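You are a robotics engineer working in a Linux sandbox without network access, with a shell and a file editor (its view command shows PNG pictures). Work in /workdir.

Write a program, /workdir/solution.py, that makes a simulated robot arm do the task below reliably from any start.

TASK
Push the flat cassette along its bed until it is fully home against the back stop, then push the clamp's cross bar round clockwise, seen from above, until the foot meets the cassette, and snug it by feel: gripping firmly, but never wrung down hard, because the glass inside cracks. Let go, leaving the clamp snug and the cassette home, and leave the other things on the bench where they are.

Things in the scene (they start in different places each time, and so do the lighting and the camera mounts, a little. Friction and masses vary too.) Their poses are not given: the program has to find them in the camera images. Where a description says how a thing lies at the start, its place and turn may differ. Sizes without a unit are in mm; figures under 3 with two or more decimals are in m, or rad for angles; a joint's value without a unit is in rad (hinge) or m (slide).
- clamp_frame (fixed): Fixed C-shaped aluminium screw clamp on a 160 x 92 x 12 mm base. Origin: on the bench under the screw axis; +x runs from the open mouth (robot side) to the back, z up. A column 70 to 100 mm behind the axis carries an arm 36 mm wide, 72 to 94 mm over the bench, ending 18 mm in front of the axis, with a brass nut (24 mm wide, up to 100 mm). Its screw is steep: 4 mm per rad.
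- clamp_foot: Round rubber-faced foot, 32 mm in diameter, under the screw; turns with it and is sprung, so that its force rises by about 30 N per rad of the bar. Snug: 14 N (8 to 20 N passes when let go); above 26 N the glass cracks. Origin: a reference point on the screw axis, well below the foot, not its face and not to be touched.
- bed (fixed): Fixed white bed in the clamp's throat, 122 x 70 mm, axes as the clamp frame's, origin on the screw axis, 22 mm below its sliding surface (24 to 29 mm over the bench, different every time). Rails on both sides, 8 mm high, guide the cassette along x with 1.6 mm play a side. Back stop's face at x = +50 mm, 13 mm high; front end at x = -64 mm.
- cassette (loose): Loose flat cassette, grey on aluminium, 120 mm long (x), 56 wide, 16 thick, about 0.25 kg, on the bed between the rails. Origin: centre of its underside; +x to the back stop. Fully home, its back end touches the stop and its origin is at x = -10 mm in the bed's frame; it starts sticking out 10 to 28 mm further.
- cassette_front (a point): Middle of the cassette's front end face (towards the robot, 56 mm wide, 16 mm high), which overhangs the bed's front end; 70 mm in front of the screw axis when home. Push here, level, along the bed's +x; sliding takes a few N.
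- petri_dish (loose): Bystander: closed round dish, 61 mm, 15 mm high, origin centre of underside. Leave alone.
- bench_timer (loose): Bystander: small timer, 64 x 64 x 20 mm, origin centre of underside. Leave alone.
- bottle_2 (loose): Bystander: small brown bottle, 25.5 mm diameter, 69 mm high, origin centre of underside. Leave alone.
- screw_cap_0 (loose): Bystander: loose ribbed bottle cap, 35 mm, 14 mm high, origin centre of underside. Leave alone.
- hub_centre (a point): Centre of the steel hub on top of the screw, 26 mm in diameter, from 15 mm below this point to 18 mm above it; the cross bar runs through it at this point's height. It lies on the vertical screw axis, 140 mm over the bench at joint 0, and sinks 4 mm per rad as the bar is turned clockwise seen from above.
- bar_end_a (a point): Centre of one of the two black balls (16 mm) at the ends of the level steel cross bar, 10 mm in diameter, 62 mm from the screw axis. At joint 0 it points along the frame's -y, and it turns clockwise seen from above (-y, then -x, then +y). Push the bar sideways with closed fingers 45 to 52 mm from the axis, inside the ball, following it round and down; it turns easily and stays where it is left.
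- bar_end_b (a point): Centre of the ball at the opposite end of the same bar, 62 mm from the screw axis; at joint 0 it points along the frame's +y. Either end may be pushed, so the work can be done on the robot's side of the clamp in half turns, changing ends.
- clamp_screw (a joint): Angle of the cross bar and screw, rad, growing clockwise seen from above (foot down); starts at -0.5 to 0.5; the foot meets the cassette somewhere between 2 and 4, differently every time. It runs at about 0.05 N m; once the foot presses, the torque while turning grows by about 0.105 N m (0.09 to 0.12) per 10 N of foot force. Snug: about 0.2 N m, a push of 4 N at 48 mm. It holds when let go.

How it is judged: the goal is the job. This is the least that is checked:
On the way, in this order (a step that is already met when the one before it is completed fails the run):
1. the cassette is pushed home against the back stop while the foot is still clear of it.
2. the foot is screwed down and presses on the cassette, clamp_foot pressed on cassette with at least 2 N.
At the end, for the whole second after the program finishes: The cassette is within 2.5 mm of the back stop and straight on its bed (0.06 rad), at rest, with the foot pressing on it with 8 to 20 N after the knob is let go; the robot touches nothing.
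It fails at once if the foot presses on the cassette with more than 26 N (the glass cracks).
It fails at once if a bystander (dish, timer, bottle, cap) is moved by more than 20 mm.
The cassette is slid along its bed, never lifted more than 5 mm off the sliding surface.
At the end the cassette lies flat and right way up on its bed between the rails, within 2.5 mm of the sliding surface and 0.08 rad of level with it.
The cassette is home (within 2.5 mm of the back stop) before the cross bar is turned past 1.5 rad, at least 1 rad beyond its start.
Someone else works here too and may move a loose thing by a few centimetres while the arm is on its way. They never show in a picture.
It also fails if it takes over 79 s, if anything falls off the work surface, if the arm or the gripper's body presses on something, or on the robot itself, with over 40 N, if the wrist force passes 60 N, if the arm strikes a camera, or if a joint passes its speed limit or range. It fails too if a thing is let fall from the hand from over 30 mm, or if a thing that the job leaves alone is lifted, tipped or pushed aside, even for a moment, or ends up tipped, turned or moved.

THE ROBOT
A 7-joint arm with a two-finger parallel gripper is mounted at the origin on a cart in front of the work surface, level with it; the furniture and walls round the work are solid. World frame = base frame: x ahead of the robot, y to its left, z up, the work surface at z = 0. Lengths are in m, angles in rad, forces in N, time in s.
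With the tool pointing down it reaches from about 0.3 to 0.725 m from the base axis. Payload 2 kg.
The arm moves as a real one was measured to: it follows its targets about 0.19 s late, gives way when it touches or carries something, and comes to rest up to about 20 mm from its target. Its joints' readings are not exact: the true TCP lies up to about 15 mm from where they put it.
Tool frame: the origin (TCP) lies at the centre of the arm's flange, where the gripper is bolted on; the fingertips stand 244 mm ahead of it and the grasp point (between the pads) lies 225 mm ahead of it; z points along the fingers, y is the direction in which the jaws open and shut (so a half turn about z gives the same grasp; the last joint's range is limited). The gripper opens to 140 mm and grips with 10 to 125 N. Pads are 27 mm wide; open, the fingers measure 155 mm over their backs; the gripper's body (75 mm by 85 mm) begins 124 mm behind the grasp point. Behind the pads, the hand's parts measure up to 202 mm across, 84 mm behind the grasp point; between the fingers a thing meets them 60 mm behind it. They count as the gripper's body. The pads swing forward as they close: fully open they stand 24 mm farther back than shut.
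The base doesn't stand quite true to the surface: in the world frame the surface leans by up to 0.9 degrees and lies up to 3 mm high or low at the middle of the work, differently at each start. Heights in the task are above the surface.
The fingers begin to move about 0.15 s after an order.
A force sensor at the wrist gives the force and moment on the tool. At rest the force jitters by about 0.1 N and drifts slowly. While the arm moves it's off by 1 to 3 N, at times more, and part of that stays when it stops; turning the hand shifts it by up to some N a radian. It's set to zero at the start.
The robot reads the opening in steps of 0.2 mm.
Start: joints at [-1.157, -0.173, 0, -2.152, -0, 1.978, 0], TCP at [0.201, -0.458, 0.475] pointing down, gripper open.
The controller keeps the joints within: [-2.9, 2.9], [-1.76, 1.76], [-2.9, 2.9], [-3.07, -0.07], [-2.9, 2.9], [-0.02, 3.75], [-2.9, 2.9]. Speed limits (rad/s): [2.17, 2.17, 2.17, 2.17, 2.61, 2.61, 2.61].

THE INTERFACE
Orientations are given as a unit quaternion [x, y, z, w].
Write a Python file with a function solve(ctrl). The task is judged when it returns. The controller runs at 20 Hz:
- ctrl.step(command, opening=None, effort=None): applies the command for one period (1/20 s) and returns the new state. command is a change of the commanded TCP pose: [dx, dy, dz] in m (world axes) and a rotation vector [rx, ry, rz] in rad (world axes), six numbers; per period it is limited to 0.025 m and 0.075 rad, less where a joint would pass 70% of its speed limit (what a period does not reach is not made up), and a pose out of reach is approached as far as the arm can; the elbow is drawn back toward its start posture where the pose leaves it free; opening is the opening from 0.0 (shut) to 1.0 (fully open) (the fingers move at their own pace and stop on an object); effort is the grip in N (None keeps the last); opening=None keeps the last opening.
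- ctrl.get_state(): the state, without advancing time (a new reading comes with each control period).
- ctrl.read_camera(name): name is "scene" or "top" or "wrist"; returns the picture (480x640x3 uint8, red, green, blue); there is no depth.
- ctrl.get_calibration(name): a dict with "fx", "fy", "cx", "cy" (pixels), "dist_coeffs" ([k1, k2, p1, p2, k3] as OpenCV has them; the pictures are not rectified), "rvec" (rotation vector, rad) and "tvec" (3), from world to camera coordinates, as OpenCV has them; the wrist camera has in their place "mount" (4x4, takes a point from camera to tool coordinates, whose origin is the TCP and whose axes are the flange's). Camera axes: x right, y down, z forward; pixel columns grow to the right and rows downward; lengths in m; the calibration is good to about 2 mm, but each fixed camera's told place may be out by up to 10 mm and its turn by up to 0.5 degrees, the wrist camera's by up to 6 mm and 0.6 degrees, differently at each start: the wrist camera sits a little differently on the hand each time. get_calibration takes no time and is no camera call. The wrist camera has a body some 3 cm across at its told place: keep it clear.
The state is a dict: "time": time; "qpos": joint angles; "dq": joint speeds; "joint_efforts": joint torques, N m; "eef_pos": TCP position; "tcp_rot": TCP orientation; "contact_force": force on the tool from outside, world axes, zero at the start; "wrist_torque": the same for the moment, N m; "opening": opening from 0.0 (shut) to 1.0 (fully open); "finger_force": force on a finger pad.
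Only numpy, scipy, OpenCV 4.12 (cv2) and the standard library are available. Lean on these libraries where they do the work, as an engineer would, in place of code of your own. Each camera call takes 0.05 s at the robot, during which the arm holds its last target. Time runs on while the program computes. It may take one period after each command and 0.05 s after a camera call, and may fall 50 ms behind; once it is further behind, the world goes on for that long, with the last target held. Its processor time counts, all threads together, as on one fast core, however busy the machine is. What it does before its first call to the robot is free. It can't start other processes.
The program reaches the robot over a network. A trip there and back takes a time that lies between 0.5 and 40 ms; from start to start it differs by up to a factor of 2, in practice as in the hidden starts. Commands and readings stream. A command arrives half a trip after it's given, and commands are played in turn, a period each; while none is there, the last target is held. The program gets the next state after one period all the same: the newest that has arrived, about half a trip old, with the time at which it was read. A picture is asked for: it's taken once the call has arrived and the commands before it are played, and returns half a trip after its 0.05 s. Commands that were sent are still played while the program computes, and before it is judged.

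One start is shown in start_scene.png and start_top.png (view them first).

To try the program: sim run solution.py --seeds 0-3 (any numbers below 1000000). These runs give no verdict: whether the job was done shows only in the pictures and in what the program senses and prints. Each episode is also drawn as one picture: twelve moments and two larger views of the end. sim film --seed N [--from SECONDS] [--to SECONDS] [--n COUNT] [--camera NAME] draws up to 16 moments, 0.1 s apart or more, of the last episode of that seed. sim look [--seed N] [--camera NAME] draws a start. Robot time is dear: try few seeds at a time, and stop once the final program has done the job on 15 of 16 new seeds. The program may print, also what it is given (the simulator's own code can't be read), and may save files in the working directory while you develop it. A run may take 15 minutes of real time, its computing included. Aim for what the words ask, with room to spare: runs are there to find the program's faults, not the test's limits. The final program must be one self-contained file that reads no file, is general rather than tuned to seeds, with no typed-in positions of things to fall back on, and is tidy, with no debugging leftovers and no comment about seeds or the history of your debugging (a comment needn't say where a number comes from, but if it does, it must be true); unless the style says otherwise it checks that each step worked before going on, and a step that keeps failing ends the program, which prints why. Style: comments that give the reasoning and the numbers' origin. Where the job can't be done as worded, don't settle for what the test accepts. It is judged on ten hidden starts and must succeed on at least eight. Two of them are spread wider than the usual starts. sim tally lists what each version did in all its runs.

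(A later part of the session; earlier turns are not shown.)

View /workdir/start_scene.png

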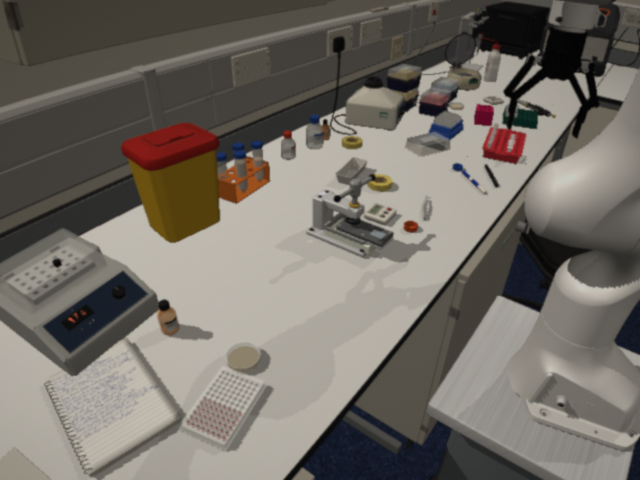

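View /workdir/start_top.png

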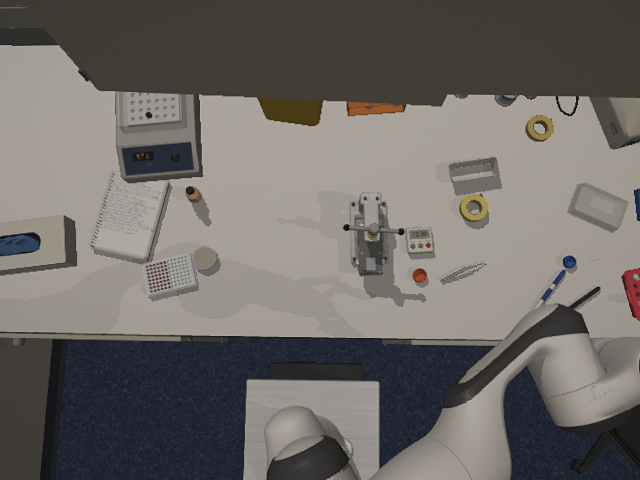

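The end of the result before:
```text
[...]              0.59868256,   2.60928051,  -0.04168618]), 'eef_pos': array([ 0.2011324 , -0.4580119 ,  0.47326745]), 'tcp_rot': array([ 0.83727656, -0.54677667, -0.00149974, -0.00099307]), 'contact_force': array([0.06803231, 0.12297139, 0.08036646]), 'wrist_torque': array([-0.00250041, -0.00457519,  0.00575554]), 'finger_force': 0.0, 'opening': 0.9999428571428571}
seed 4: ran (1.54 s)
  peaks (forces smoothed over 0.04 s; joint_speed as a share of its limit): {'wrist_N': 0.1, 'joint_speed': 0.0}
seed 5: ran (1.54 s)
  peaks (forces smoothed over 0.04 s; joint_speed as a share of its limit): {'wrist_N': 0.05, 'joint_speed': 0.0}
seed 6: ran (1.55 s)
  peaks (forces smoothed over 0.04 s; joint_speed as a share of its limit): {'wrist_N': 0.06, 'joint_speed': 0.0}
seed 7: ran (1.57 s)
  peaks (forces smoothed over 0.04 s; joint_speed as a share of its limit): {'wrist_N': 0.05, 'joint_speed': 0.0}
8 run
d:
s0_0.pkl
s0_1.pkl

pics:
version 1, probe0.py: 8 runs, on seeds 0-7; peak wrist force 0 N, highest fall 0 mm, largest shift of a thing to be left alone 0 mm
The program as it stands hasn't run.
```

```bash
cd /workdir; for s in 0 1 2 3 4 5 6 7 8 9 10 11; do sim look --seed $s --camera top; done; sim look --seed 0 --camera wrist; ls pics
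```

```text
picture: /workdir/pics/look_1.png
picture: /workdir/pics/look_2.png
picture: /workdir/pics/look_3.png
picture: /workdir/pics/look_4.png
picture: /workdir/pics/look_5.png
picture: /workdir/pics/look_6.png
picture: /workdir/pics/look_7.png
picture: /workdir/pics/look_8.png
picture: /workdir/pics/look_9.png
picture: /workdir/pics/look_10.png
picture: /workdir/pics/look_11.png
picture: /workdir/pics/look_12.png
picture: /workdir/pics/look_13.png
look_1.png
look_10.png
look_11.png
look_12.png
look_13.png
look_2.png
look_3.png
look_4.png
look_5.png
look_6.png
look_7.png
look_8.png
look_9.png
```

```bash
cd /workdir; python3 -c "
import cv2,numpy as np
I=[cv2.imread(f'pics/look_{i}.png') for i in range(1,13)]
print(I[0].shape)
I=[i[60:360,100:580] for i in I]
cv2.imwrite('m.png',np.vstack([np.hstack(I[k*3:k*3+3]) for k in range(4)]))"
```

View /workdir/m.png

View /workdir/pics/look_13.png

```text
(480, 640, 3)
```

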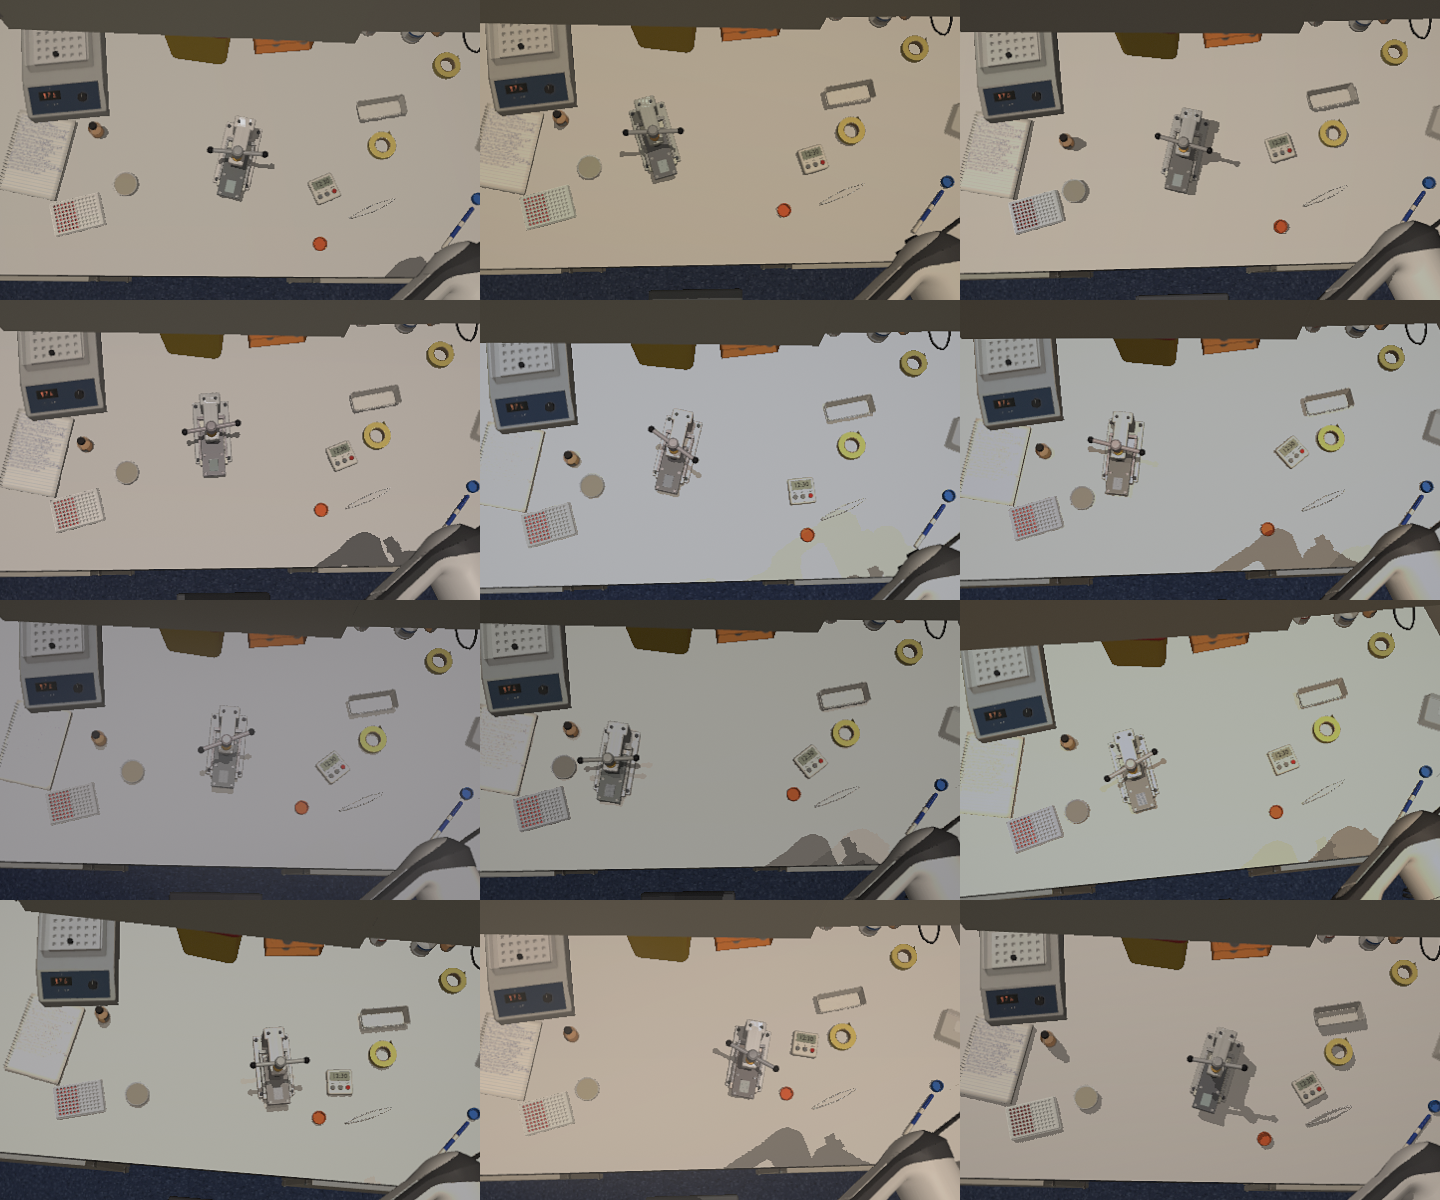

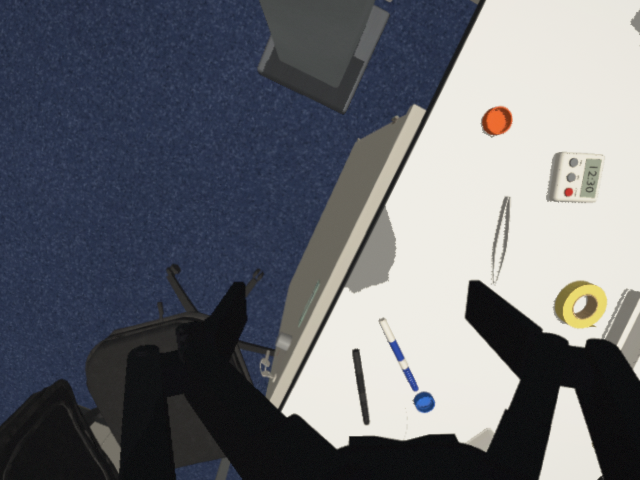

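```bash
cd /workdir; cat > probe1.py <<'E'
import numpy as np, cv2, pickle, uuid
from scipy.spatial.transform import Rotation as Ro
def down(y): return Ro.from_euler('z',y)*Ro.from_euler('x',np.pi)
def back(cal,uv,z):
    K=np.array([[cal['fx'],0,cal['cx']],[0,cal['fy'],cal['cy']],[0,0,1]])
    n=cv2.undistortPoints(np.array(uv,float).reshape(-1,1,2),K,cal['dist_coeffs']).reshape(-1,2)
    R=Ro.from_rotvec(cal['rvec']).as_matrix(); o=-R.T@cal['tvec']; d=np.c_[n,np.ones(len(n))]@R
    return o+d*((z-o[2])/d[:,2])[:,None]
def find(img,cal):
    g=img.max(2); bg=cv2.morphologyEx(g,cv2.MORPH_CLOSE,np.ones((15,15),np.uint8))
    m=((g<0.35*bg)&(bg>90)).astype(np.uint8)
    n,l,st,c=cv2.connectedComponentsWithStats(m)
    c=c[(st[:,4]>18)&(st[:,4]<70)&(st[:,2]<11)&(st[:,3]<11)]
    P=back(cal,c,0.14); best=None
    for i in range(len(P)):
        for j in range(i):
            e=abs(np.linalg.norm(P[i]-P[j])-0.124)
            if abs(P[i,1]+P[j,1])<0.6 and (best is None or e<best[0]): best=(e,(P[i]+P[j])/2)
    return best[1]
def solve(ctrl):
    D={c:(ctrl.read_camera(c),ctrl.get_calibration(c)) for c in ('scene','top','wrist')}
    log=[];views=[]
    hub=find(*D['top']);print(hub)
    s=ctrl.get_state(); C={'p':s['eef_pos'].copy(),'R':Ro.from_quat(s['tcp_rot'])}
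    def step(p,R,op=None,tag=''):
        s=ctrl.step(np.r_[p-C['p'],(R*C['R'].inv()).as_rotvec()],op); C['p']=p;C['R']=R
        log.append(dict(s,cp=p,cq=R.as_quat(),tag=tag)); return s
    def move(p,R,T,op=None,tag=''):
        p0,R0=C['p'],C['R']; rv=(R*R0.inv()).as_rotvec(); n=int(T*20)
        for k in range(1,n+1):
            u=k/n;u=u*u*(3-2*u); step(p0+(p-p0)*u,Ro.from_rotvec(rv*u)*R0,op,tag)
    def hold(T,op=None):
        for k in range(int(T*20)): step(C['p'],C['R'],op,'hold')
    def view():
        hold(0.8); views.append((ctrl.read_camera('wrist'),ctrl.get_state()))
    h=np.r_[hub[:2],0]
    move(h+[0.03,0,0.46],down(0),3); view()
    move(h+[-0.04,0,0.44],down(0),1); view()
    move(h+[0,-0.09,0.44],down(-np.pi/2),2,0.0); view()
    move(h+[0,0.09,0.44],down(np.pi/2),4,0.0); view()
    move(h+[-0.13,0,0.44],down(0),2.5,0.0); view()
    D['scene2']=ctrl.read_camera('scene')
    move(h+[0,-0.048,0.44],down(np.pi/2),2.5); hold(1)
    a=0
    for seg in range(4):
        for k in range(40):
            a+=0.02; step(h+[-0.048*np.sin(a),-0.048*np.cos(a),0.44-.004*a],down(np.pi/2-a),None,'arc')
        hold(1)
    p=C['p']
    for k in range(2):
        move(p+[-0.01,0,0],C['R'],0.5,tag='b');hold(1);move(p,C['R'],0.5,tag='f');hold(1)
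    D['log']=log;D['views']=views;D['hub']=hub
    n=uuid.uuid4().hex[:5];print(n);pickle.dump(D,open(f'd/p1_{n}.pkl','wb'))
E
sim run probe1.py --seeds 0-1
```

```text
seed 0: ran (40.1 s)
  peaks (forces smoothed over 0.04 s; joint_speed as a share of its limit): {'wrist_N': 0.8, 'joint_speed': 0.4}
  printed:
    [ 0.53469876 -0.03328707  0.14      ]
    02d3a
seed 1: ran (40.03 s)
  peaks (forces smoothed over 0.04 s; joint_speed as a share of its limit): {'wrist_N': 0.96, 'joint_speed': 0.4}
  printed:
    [0.54570359 0.10098541 0.14      ]
    4b519
seed 0 drawn, picture: /workdir/pics/film_10_0.png
seed 1 drawn, picture: /workdir/pics/film_10_1.png
2 run
```

```bash
cd /workdir; python3 -c "import matplotlib; print(matplotlib.__version__)"; python3 -c "
import cv2,numpy as np,pickle
for n in ('02d3a','4b519'):
    D=pickle.load(open(f'd/p1_{n}.pkl','rb'))
    I=[v[0] for v in D['views']]+[D['scene2']]
    cv2.imwrite(f'm{n}.png',np.vstack([np.hstack(I[:3]),np.hstack(I[3:])])[:,:,::-1])"
```

View /workdir/m02d3a.png

View /workdir/m4b519.png

```text
Traceback (most recent call last):
  File "<string>", line 1, in <module>
    import matplotlib; print(matplotlib.__version__)
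    ^^^^^^^^^^^^^^^^^
ModuleNotFoundError: No module named 'matplotlib'
```

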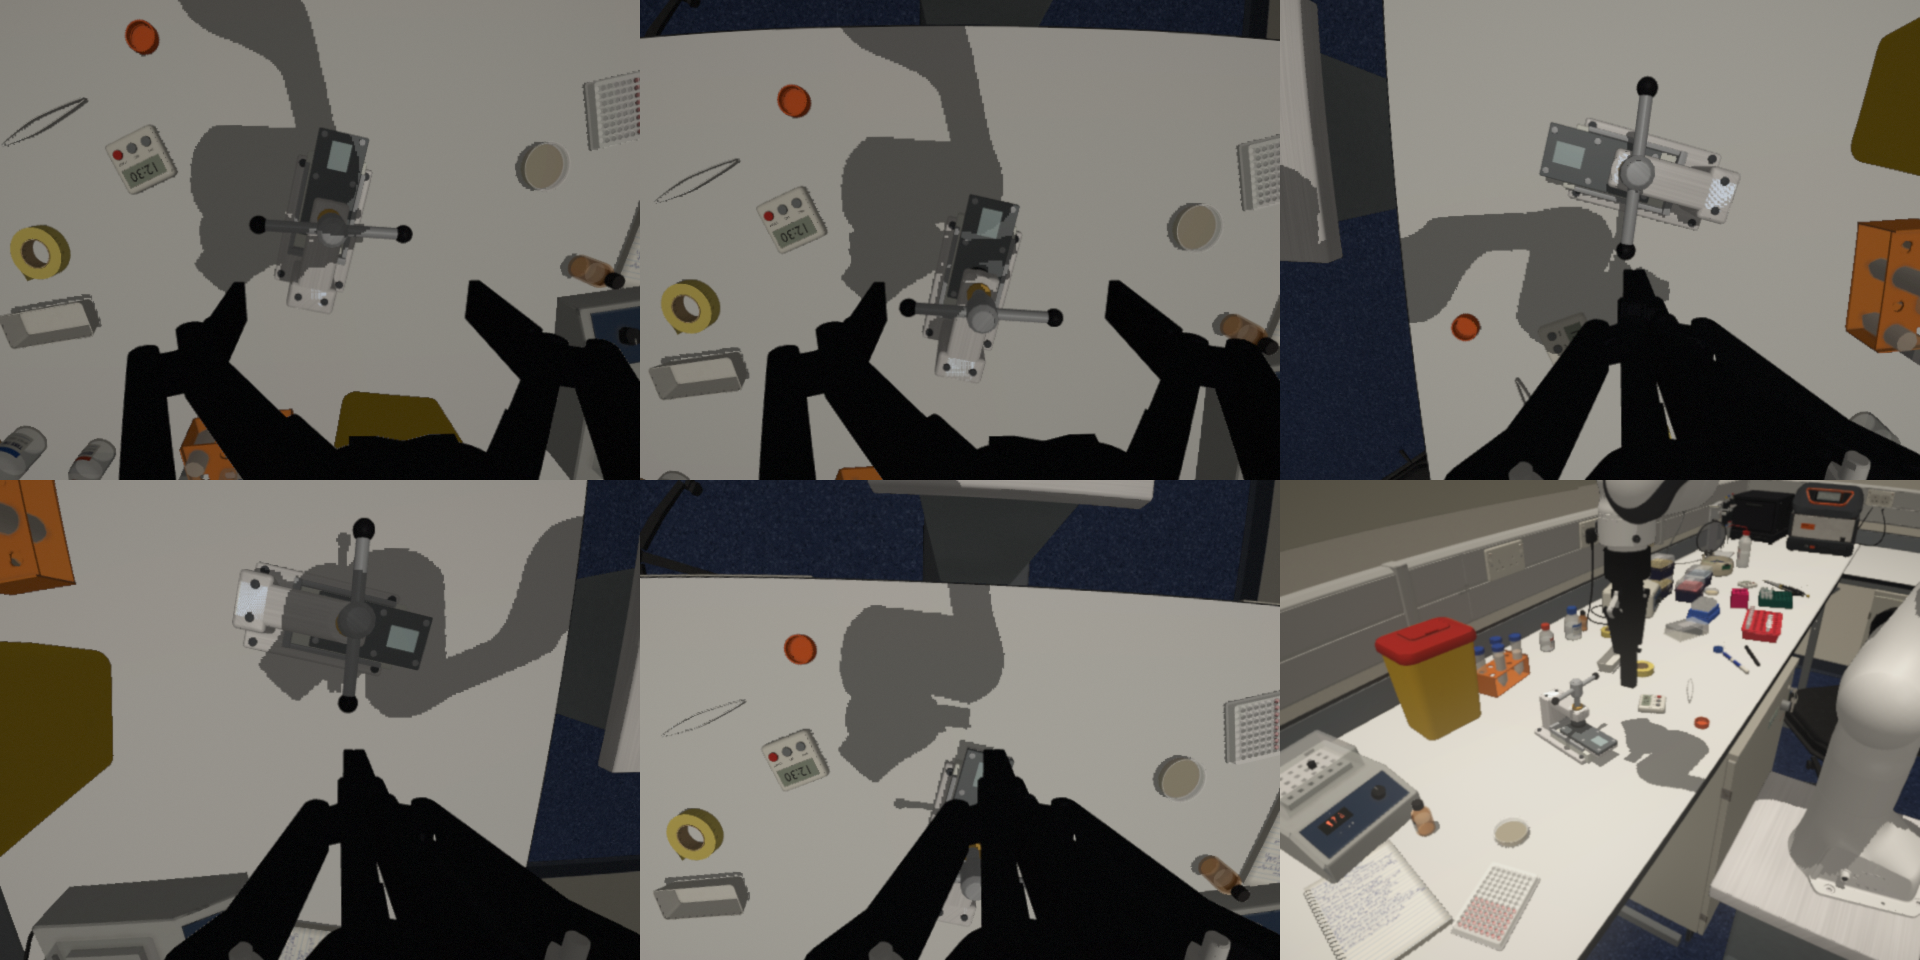

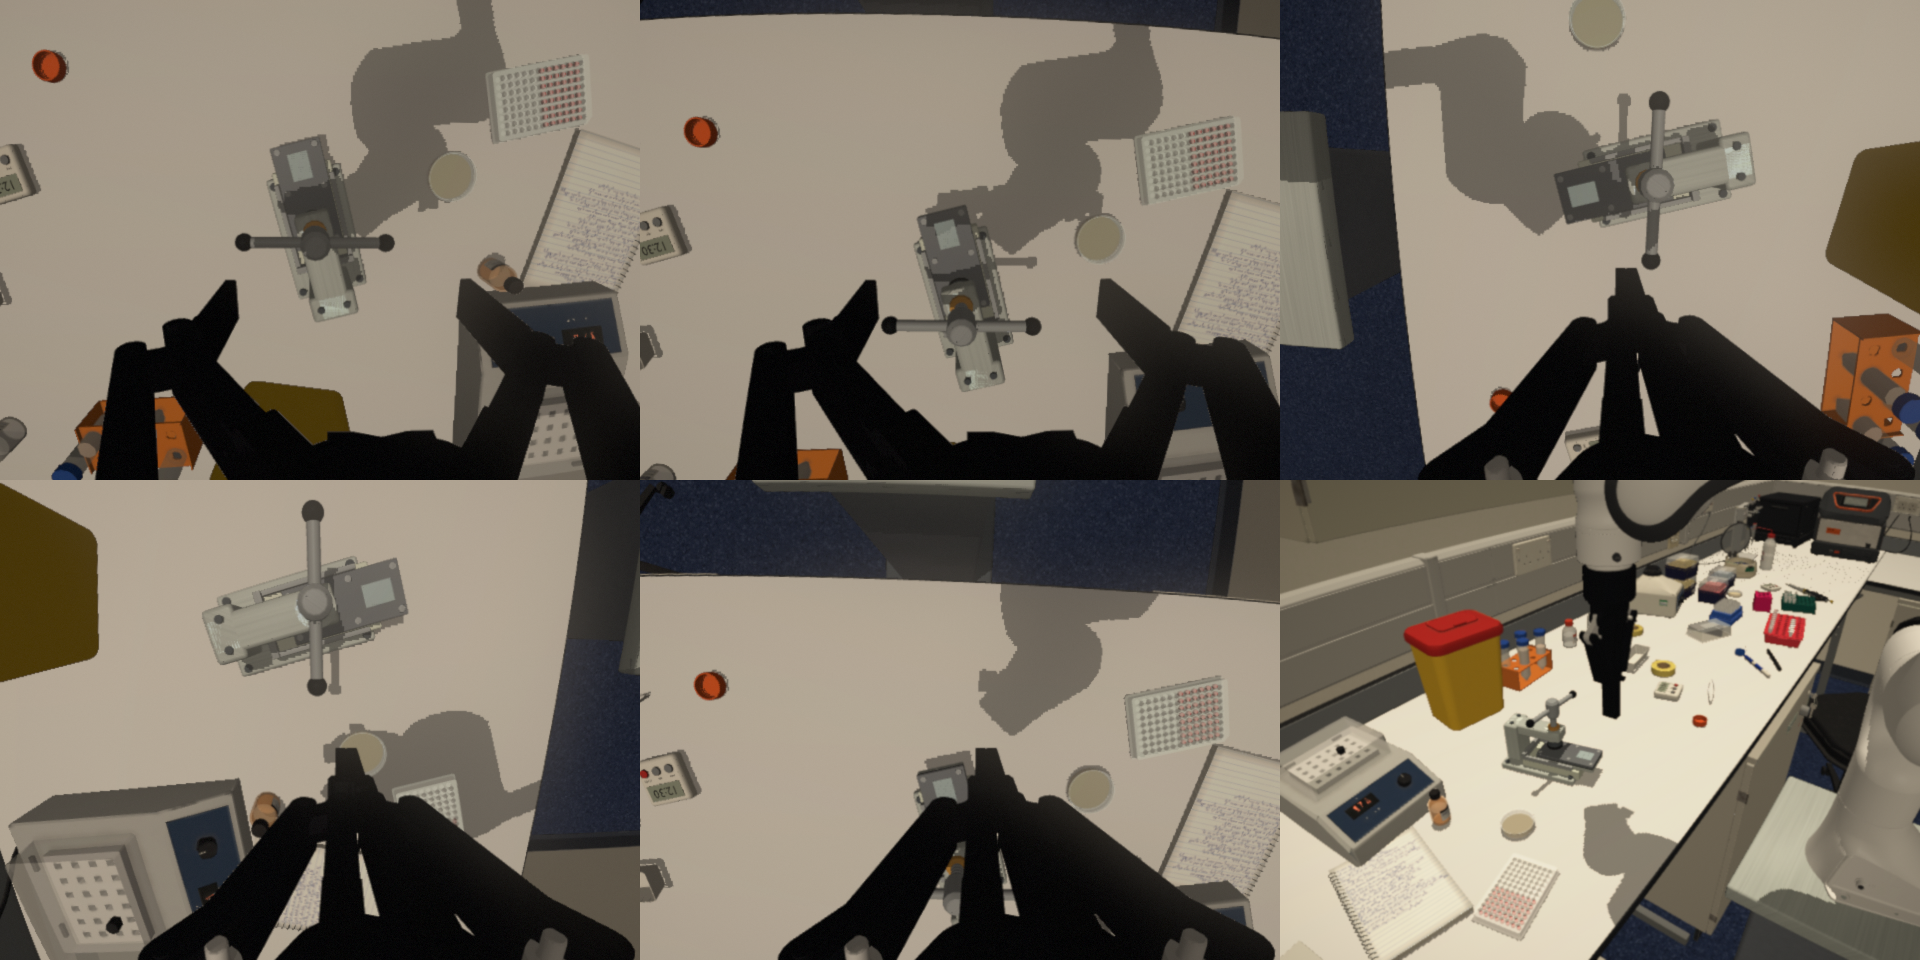

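```bash
cd /workdir; cat > plt.py <<'E'
import numpy as np, cv2
COL=[(0,0,220),(0,150,0),(220,0,0),(0,0,0),(200,0,200),(0,160,200),(160,160,0)]
def plot(fn,panels,W=1500,H=230):
    out=[]
    for title,t,Y in panels:
        Y=np.array(Y,float); Y=Y.reshape(len(t),-1); t=np.array(t,float)
        im=np.full((H,W,3),255,np.uint8); lo,hi=np.nanmin(Y),np.nanmax(Y); hi+=1e-9
        X=lambda v:(60+(v-t.min())/(t.max()-t.min())*(W-70)); Z=lambda v:(H-20-(v-lo)/(hi-lo)*(H-35))
        def ticks(a,b,n):
            s=10**np.floor(np.log10((b-a)/n)); s*=[k for k in(1,2,5,10) if (b-a)/(s*k)<=n][0]; return np.arange(np.ceil(a/s)*s,b,s)
        for v in ticks(lo,hi,9):
            cv2.line(im,(60,int(Z(v))),(W,int(Z(v))),(220,)*3); cv2.putText(im,f'{round(v,6):.4g}',(2,int(Z(v))+4),0,.4,(0,0,0))
        for v in ticks(t.min(),t.max(),30):
            cv2.line(im,(int(X(v)),0),(int(X(v)),H-20),(220,)*3); cv2.putText(im,f'{round(v,6):.4g}',(int(X(v))-8,H-5),0,.4,(0,0,0))
        for k in range(Y.shape[1]):
            ok=np.isfinite(Y[:,k]); cv2.polylines(im,[np.int32(np.c_[X(t[ok]),Z(Y[ok,k])])],False,COL[k%7],1,cv2.LINE_AA)
        cv2.putText(im,title,(70,14),0,.5,(0,0,0)); out.append(im)
    cv2.imwrite(fn,np.vstack(out))
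E
cat > a1.py <<'E'
import pickle,sys,numpy as np
from plt import plot
from scipy.spatial.transform import Rotation as Ro
for n in ('02d3a','4b519'):
    D=pickle.load(open(f'd/p1_{n}.pkl','rb')); L=D['log']; g=lambda k:np.array([l[k] for l in L]); t=g('time')
    R=Ro.from_quat(g('tcp_rot')); C=Ro.from_quat(g('cq'))
    tip=g('eef_pos')+R.apply([0,0,.24]); ct=g('cp')+C.apply([0,0,.24])
    plot(f'a{n}.png',[('pos err mm',t,np.clip((g('eef_pos')-g('cp'))*1e3,-20,20)),('tip err',t,np.clip((tip-ct)*1e3,-20,20)),('rot err',t,np.clip((R*C.inv()).as_rotvec(),-.05,.05)),('F',t,g('contact_force')),('M',t,g('wrist_torque')),('q',t,g('qpos'))])
E
python3 a1.py
```

View /workdir/a02d3a.png

View /workdir/a4b519.png

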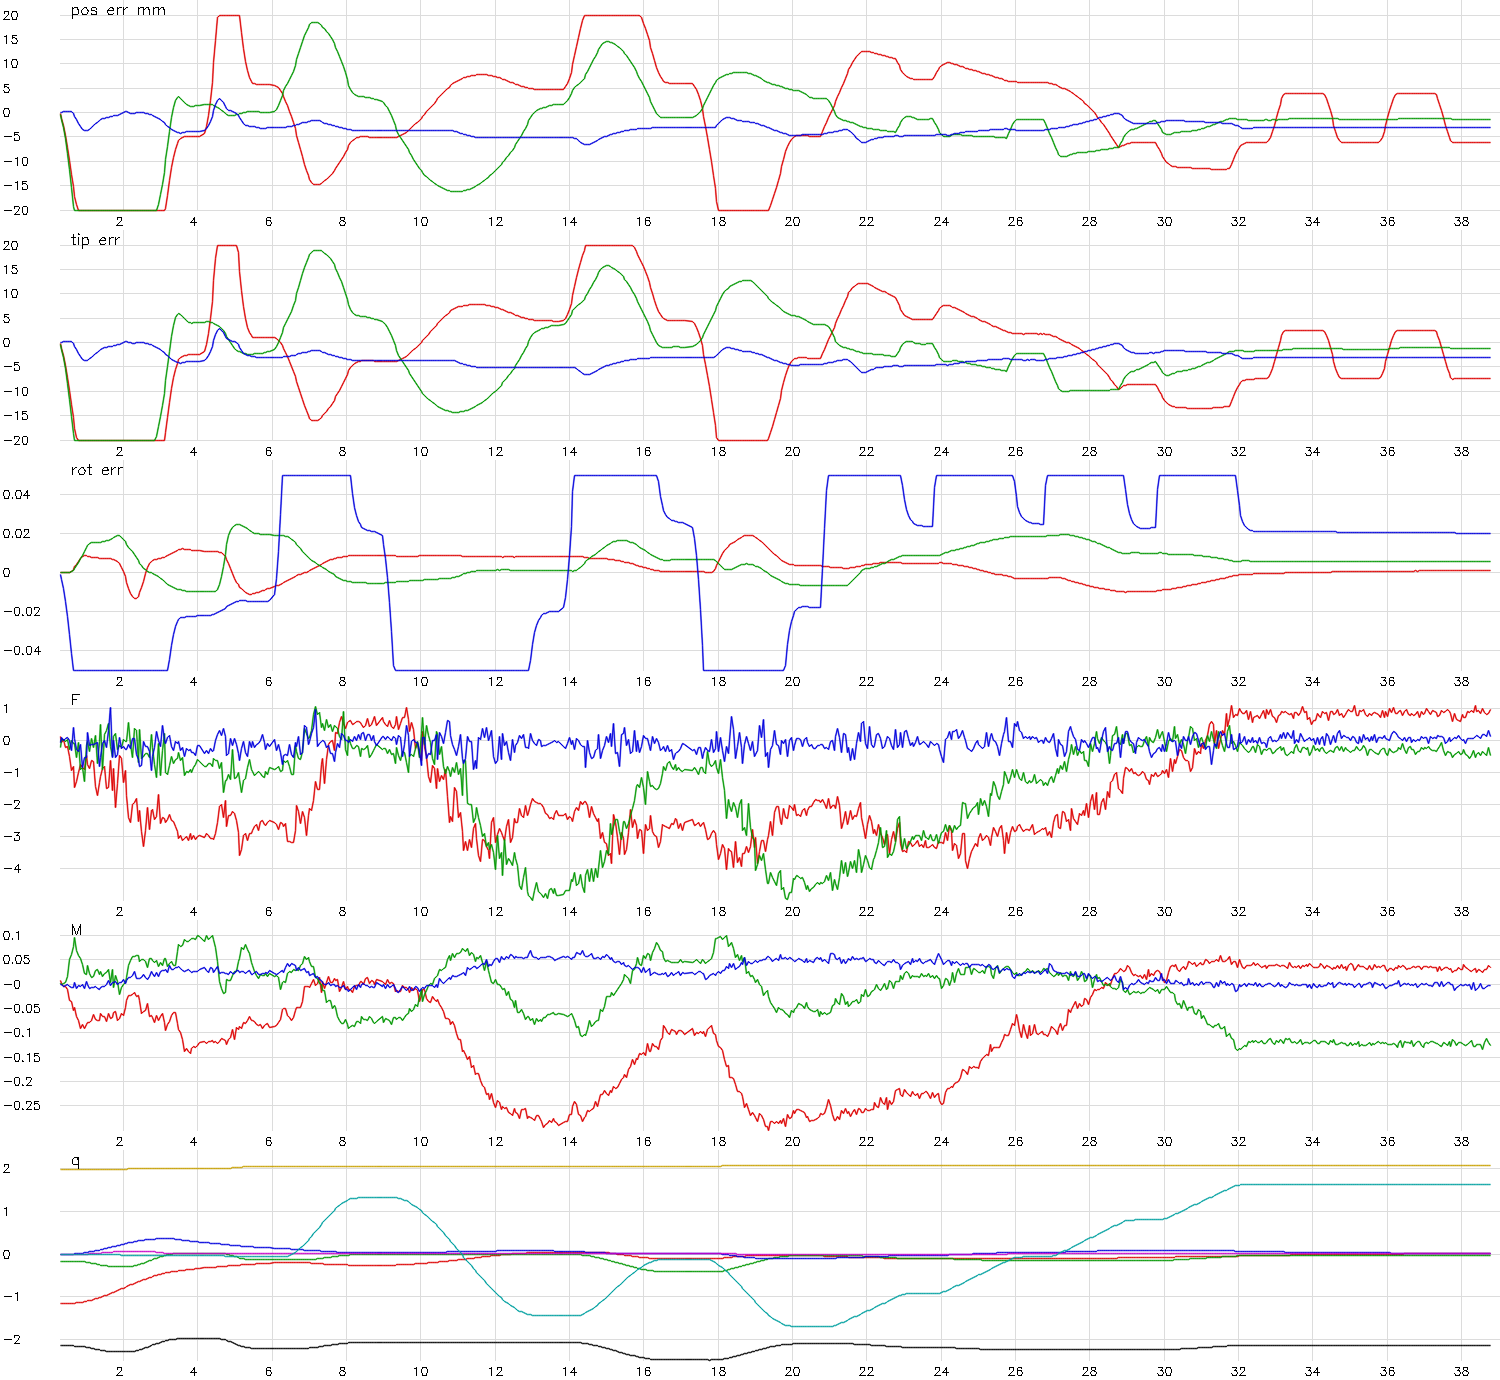

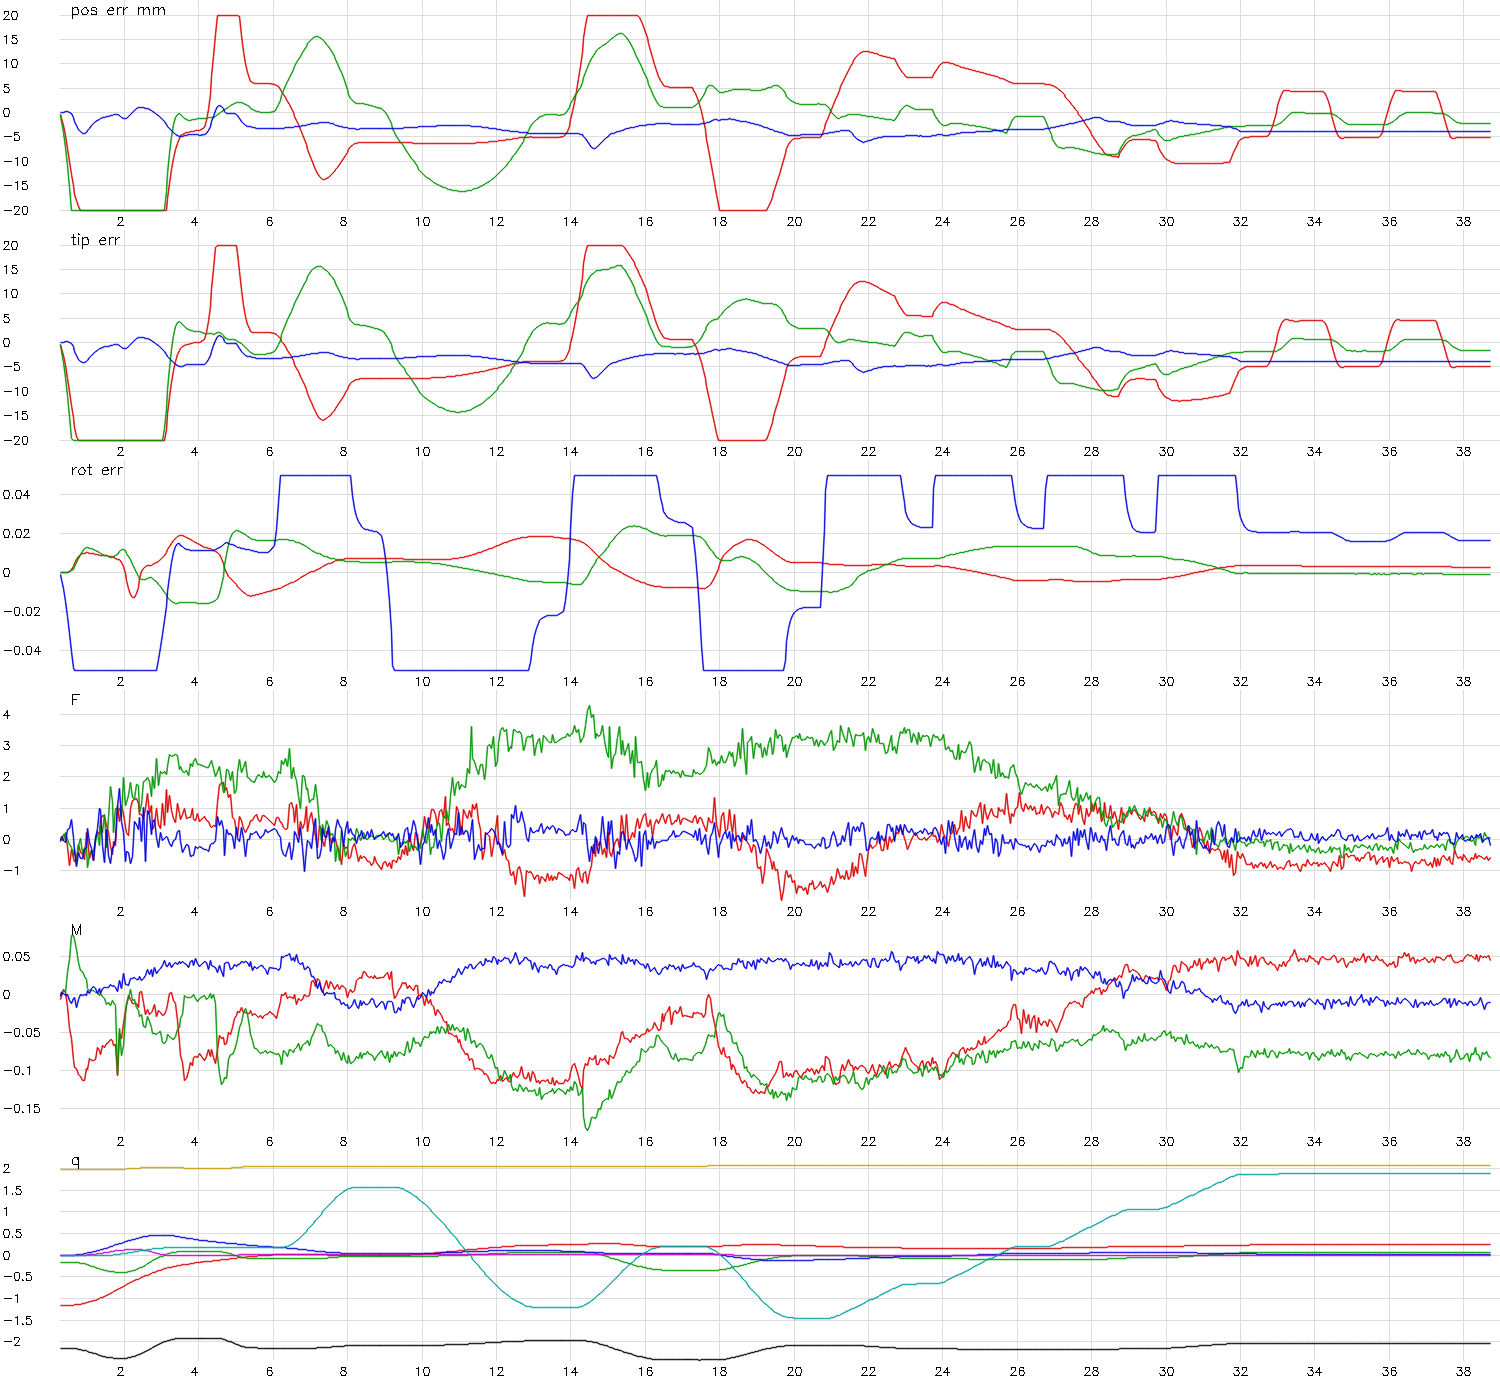

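```bash
cd /workdir; cat > a2.py <<'E'
import pickle,sys,numpy as np
from plt import plot
from scipy.spatial.transform import Rotation as Ro
np.set_printoptions(precision=3,suppress=True,linewidth=150)
P=[]
for n in ('02d3a','4b519'):
    D=pickle.load(open(f'd/p1_{n}.pkl','rb')); L=D['log']; g=lambda k:np.array([l[k] for l in L]); t=g('time')
    R=Ro.from_quat(g('tcp_rot')).as_matrix()
    A=np.c_[np.ones(len(t)),R[:,0,0],R[:,1,0],R[:,0,2],R[:,1,2]]
    for k in('contact_force','wrist_torque'):
        Y=g(k); c=np.linalg.lstsq(A,Y,rcond=None)[0]; print(k);print(c.T); r=Y-A@c; print(r.std(0)); P.append((k,t,r))
    print(np.diff(t)[:20], g('opening')[[0,100,120,130,140,150,160,-1]])
plot('a.png',P)
E
python3 a2.py
python3 -c "
import cv2,numpy as np,pickle
o=[]
for n in ('02d3a','4b519'):
    D=pickle.load(open(f'd/p1_{n}.pkl','rb'))
    I=[D['views'][0][0][110:330,210:430],D['views'][2][0][60:280,250:470],D['views'][3][0][20:240,200:420]]
    o.append(cv2.resize(np.hstack(I),None,fx=3,fy=3,interpolation=cv2.INTER_CUBIC))
cv2.imwrite('m.png',np.vstack(o)[:,:,::-1])"
```

View /workdir/a.png

View /workdir/m.png

```text
contact_force
[[-0.658 -2.149 -1.383  0.844 -8.388]
 [-2.387  1.428 -2.107  5.995 -7.1  ]
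 [-0.042 -0.132 -0.035 -3.219  0.703]]
[0.296 0.307 0.259]
wrist_torque
[[-0.108  0.013 -0.14   0.621 -3.57 ]
 [-0.093  0.153  0.008  1.365  1.164]
 [ 0.026 -0.001  0.029 -0.013 -0.105]]
[0.016 0.019 0.005]
[0.05 0.05 0.05 0.05 0.05 0.05 0.05 0.05 0.05 0.05 0.05 0.05 0.05 0.05 0.05 0.05 0.05 0.05 0.05 0.05] [1.    1.    0.542 0.    0.    0.    0.    0.   ]
contact_force
[[-0.959  1.816 -0.332  5.898 -5.493]
 [ 1.541  0.553  1.693  9.747 -8.303]
 [ 0.102 -0.12   0.017 -0.928  3.323]]
[0.297 0.303 0.3  ]
wrist_torque
[[-0.008 -0.027 -0.058  1.117 -3.607]
 [-0.113  0.065 -0.037  0.841  0.927]
 [ 0.015  0.022  0.025  0.146 -0.201]]
[0.018 0.02  0.006]
[0.05 0.05 0.05 0.05 0.05 0.05 0.05 0.05 0.05 0.05 0.05 0.05 0.05 0.05 0.05 0.05 0.05 0.05 0.05 0.05] [1.    1.    0.528 0.    0.    0.    0.    0.   ]
```

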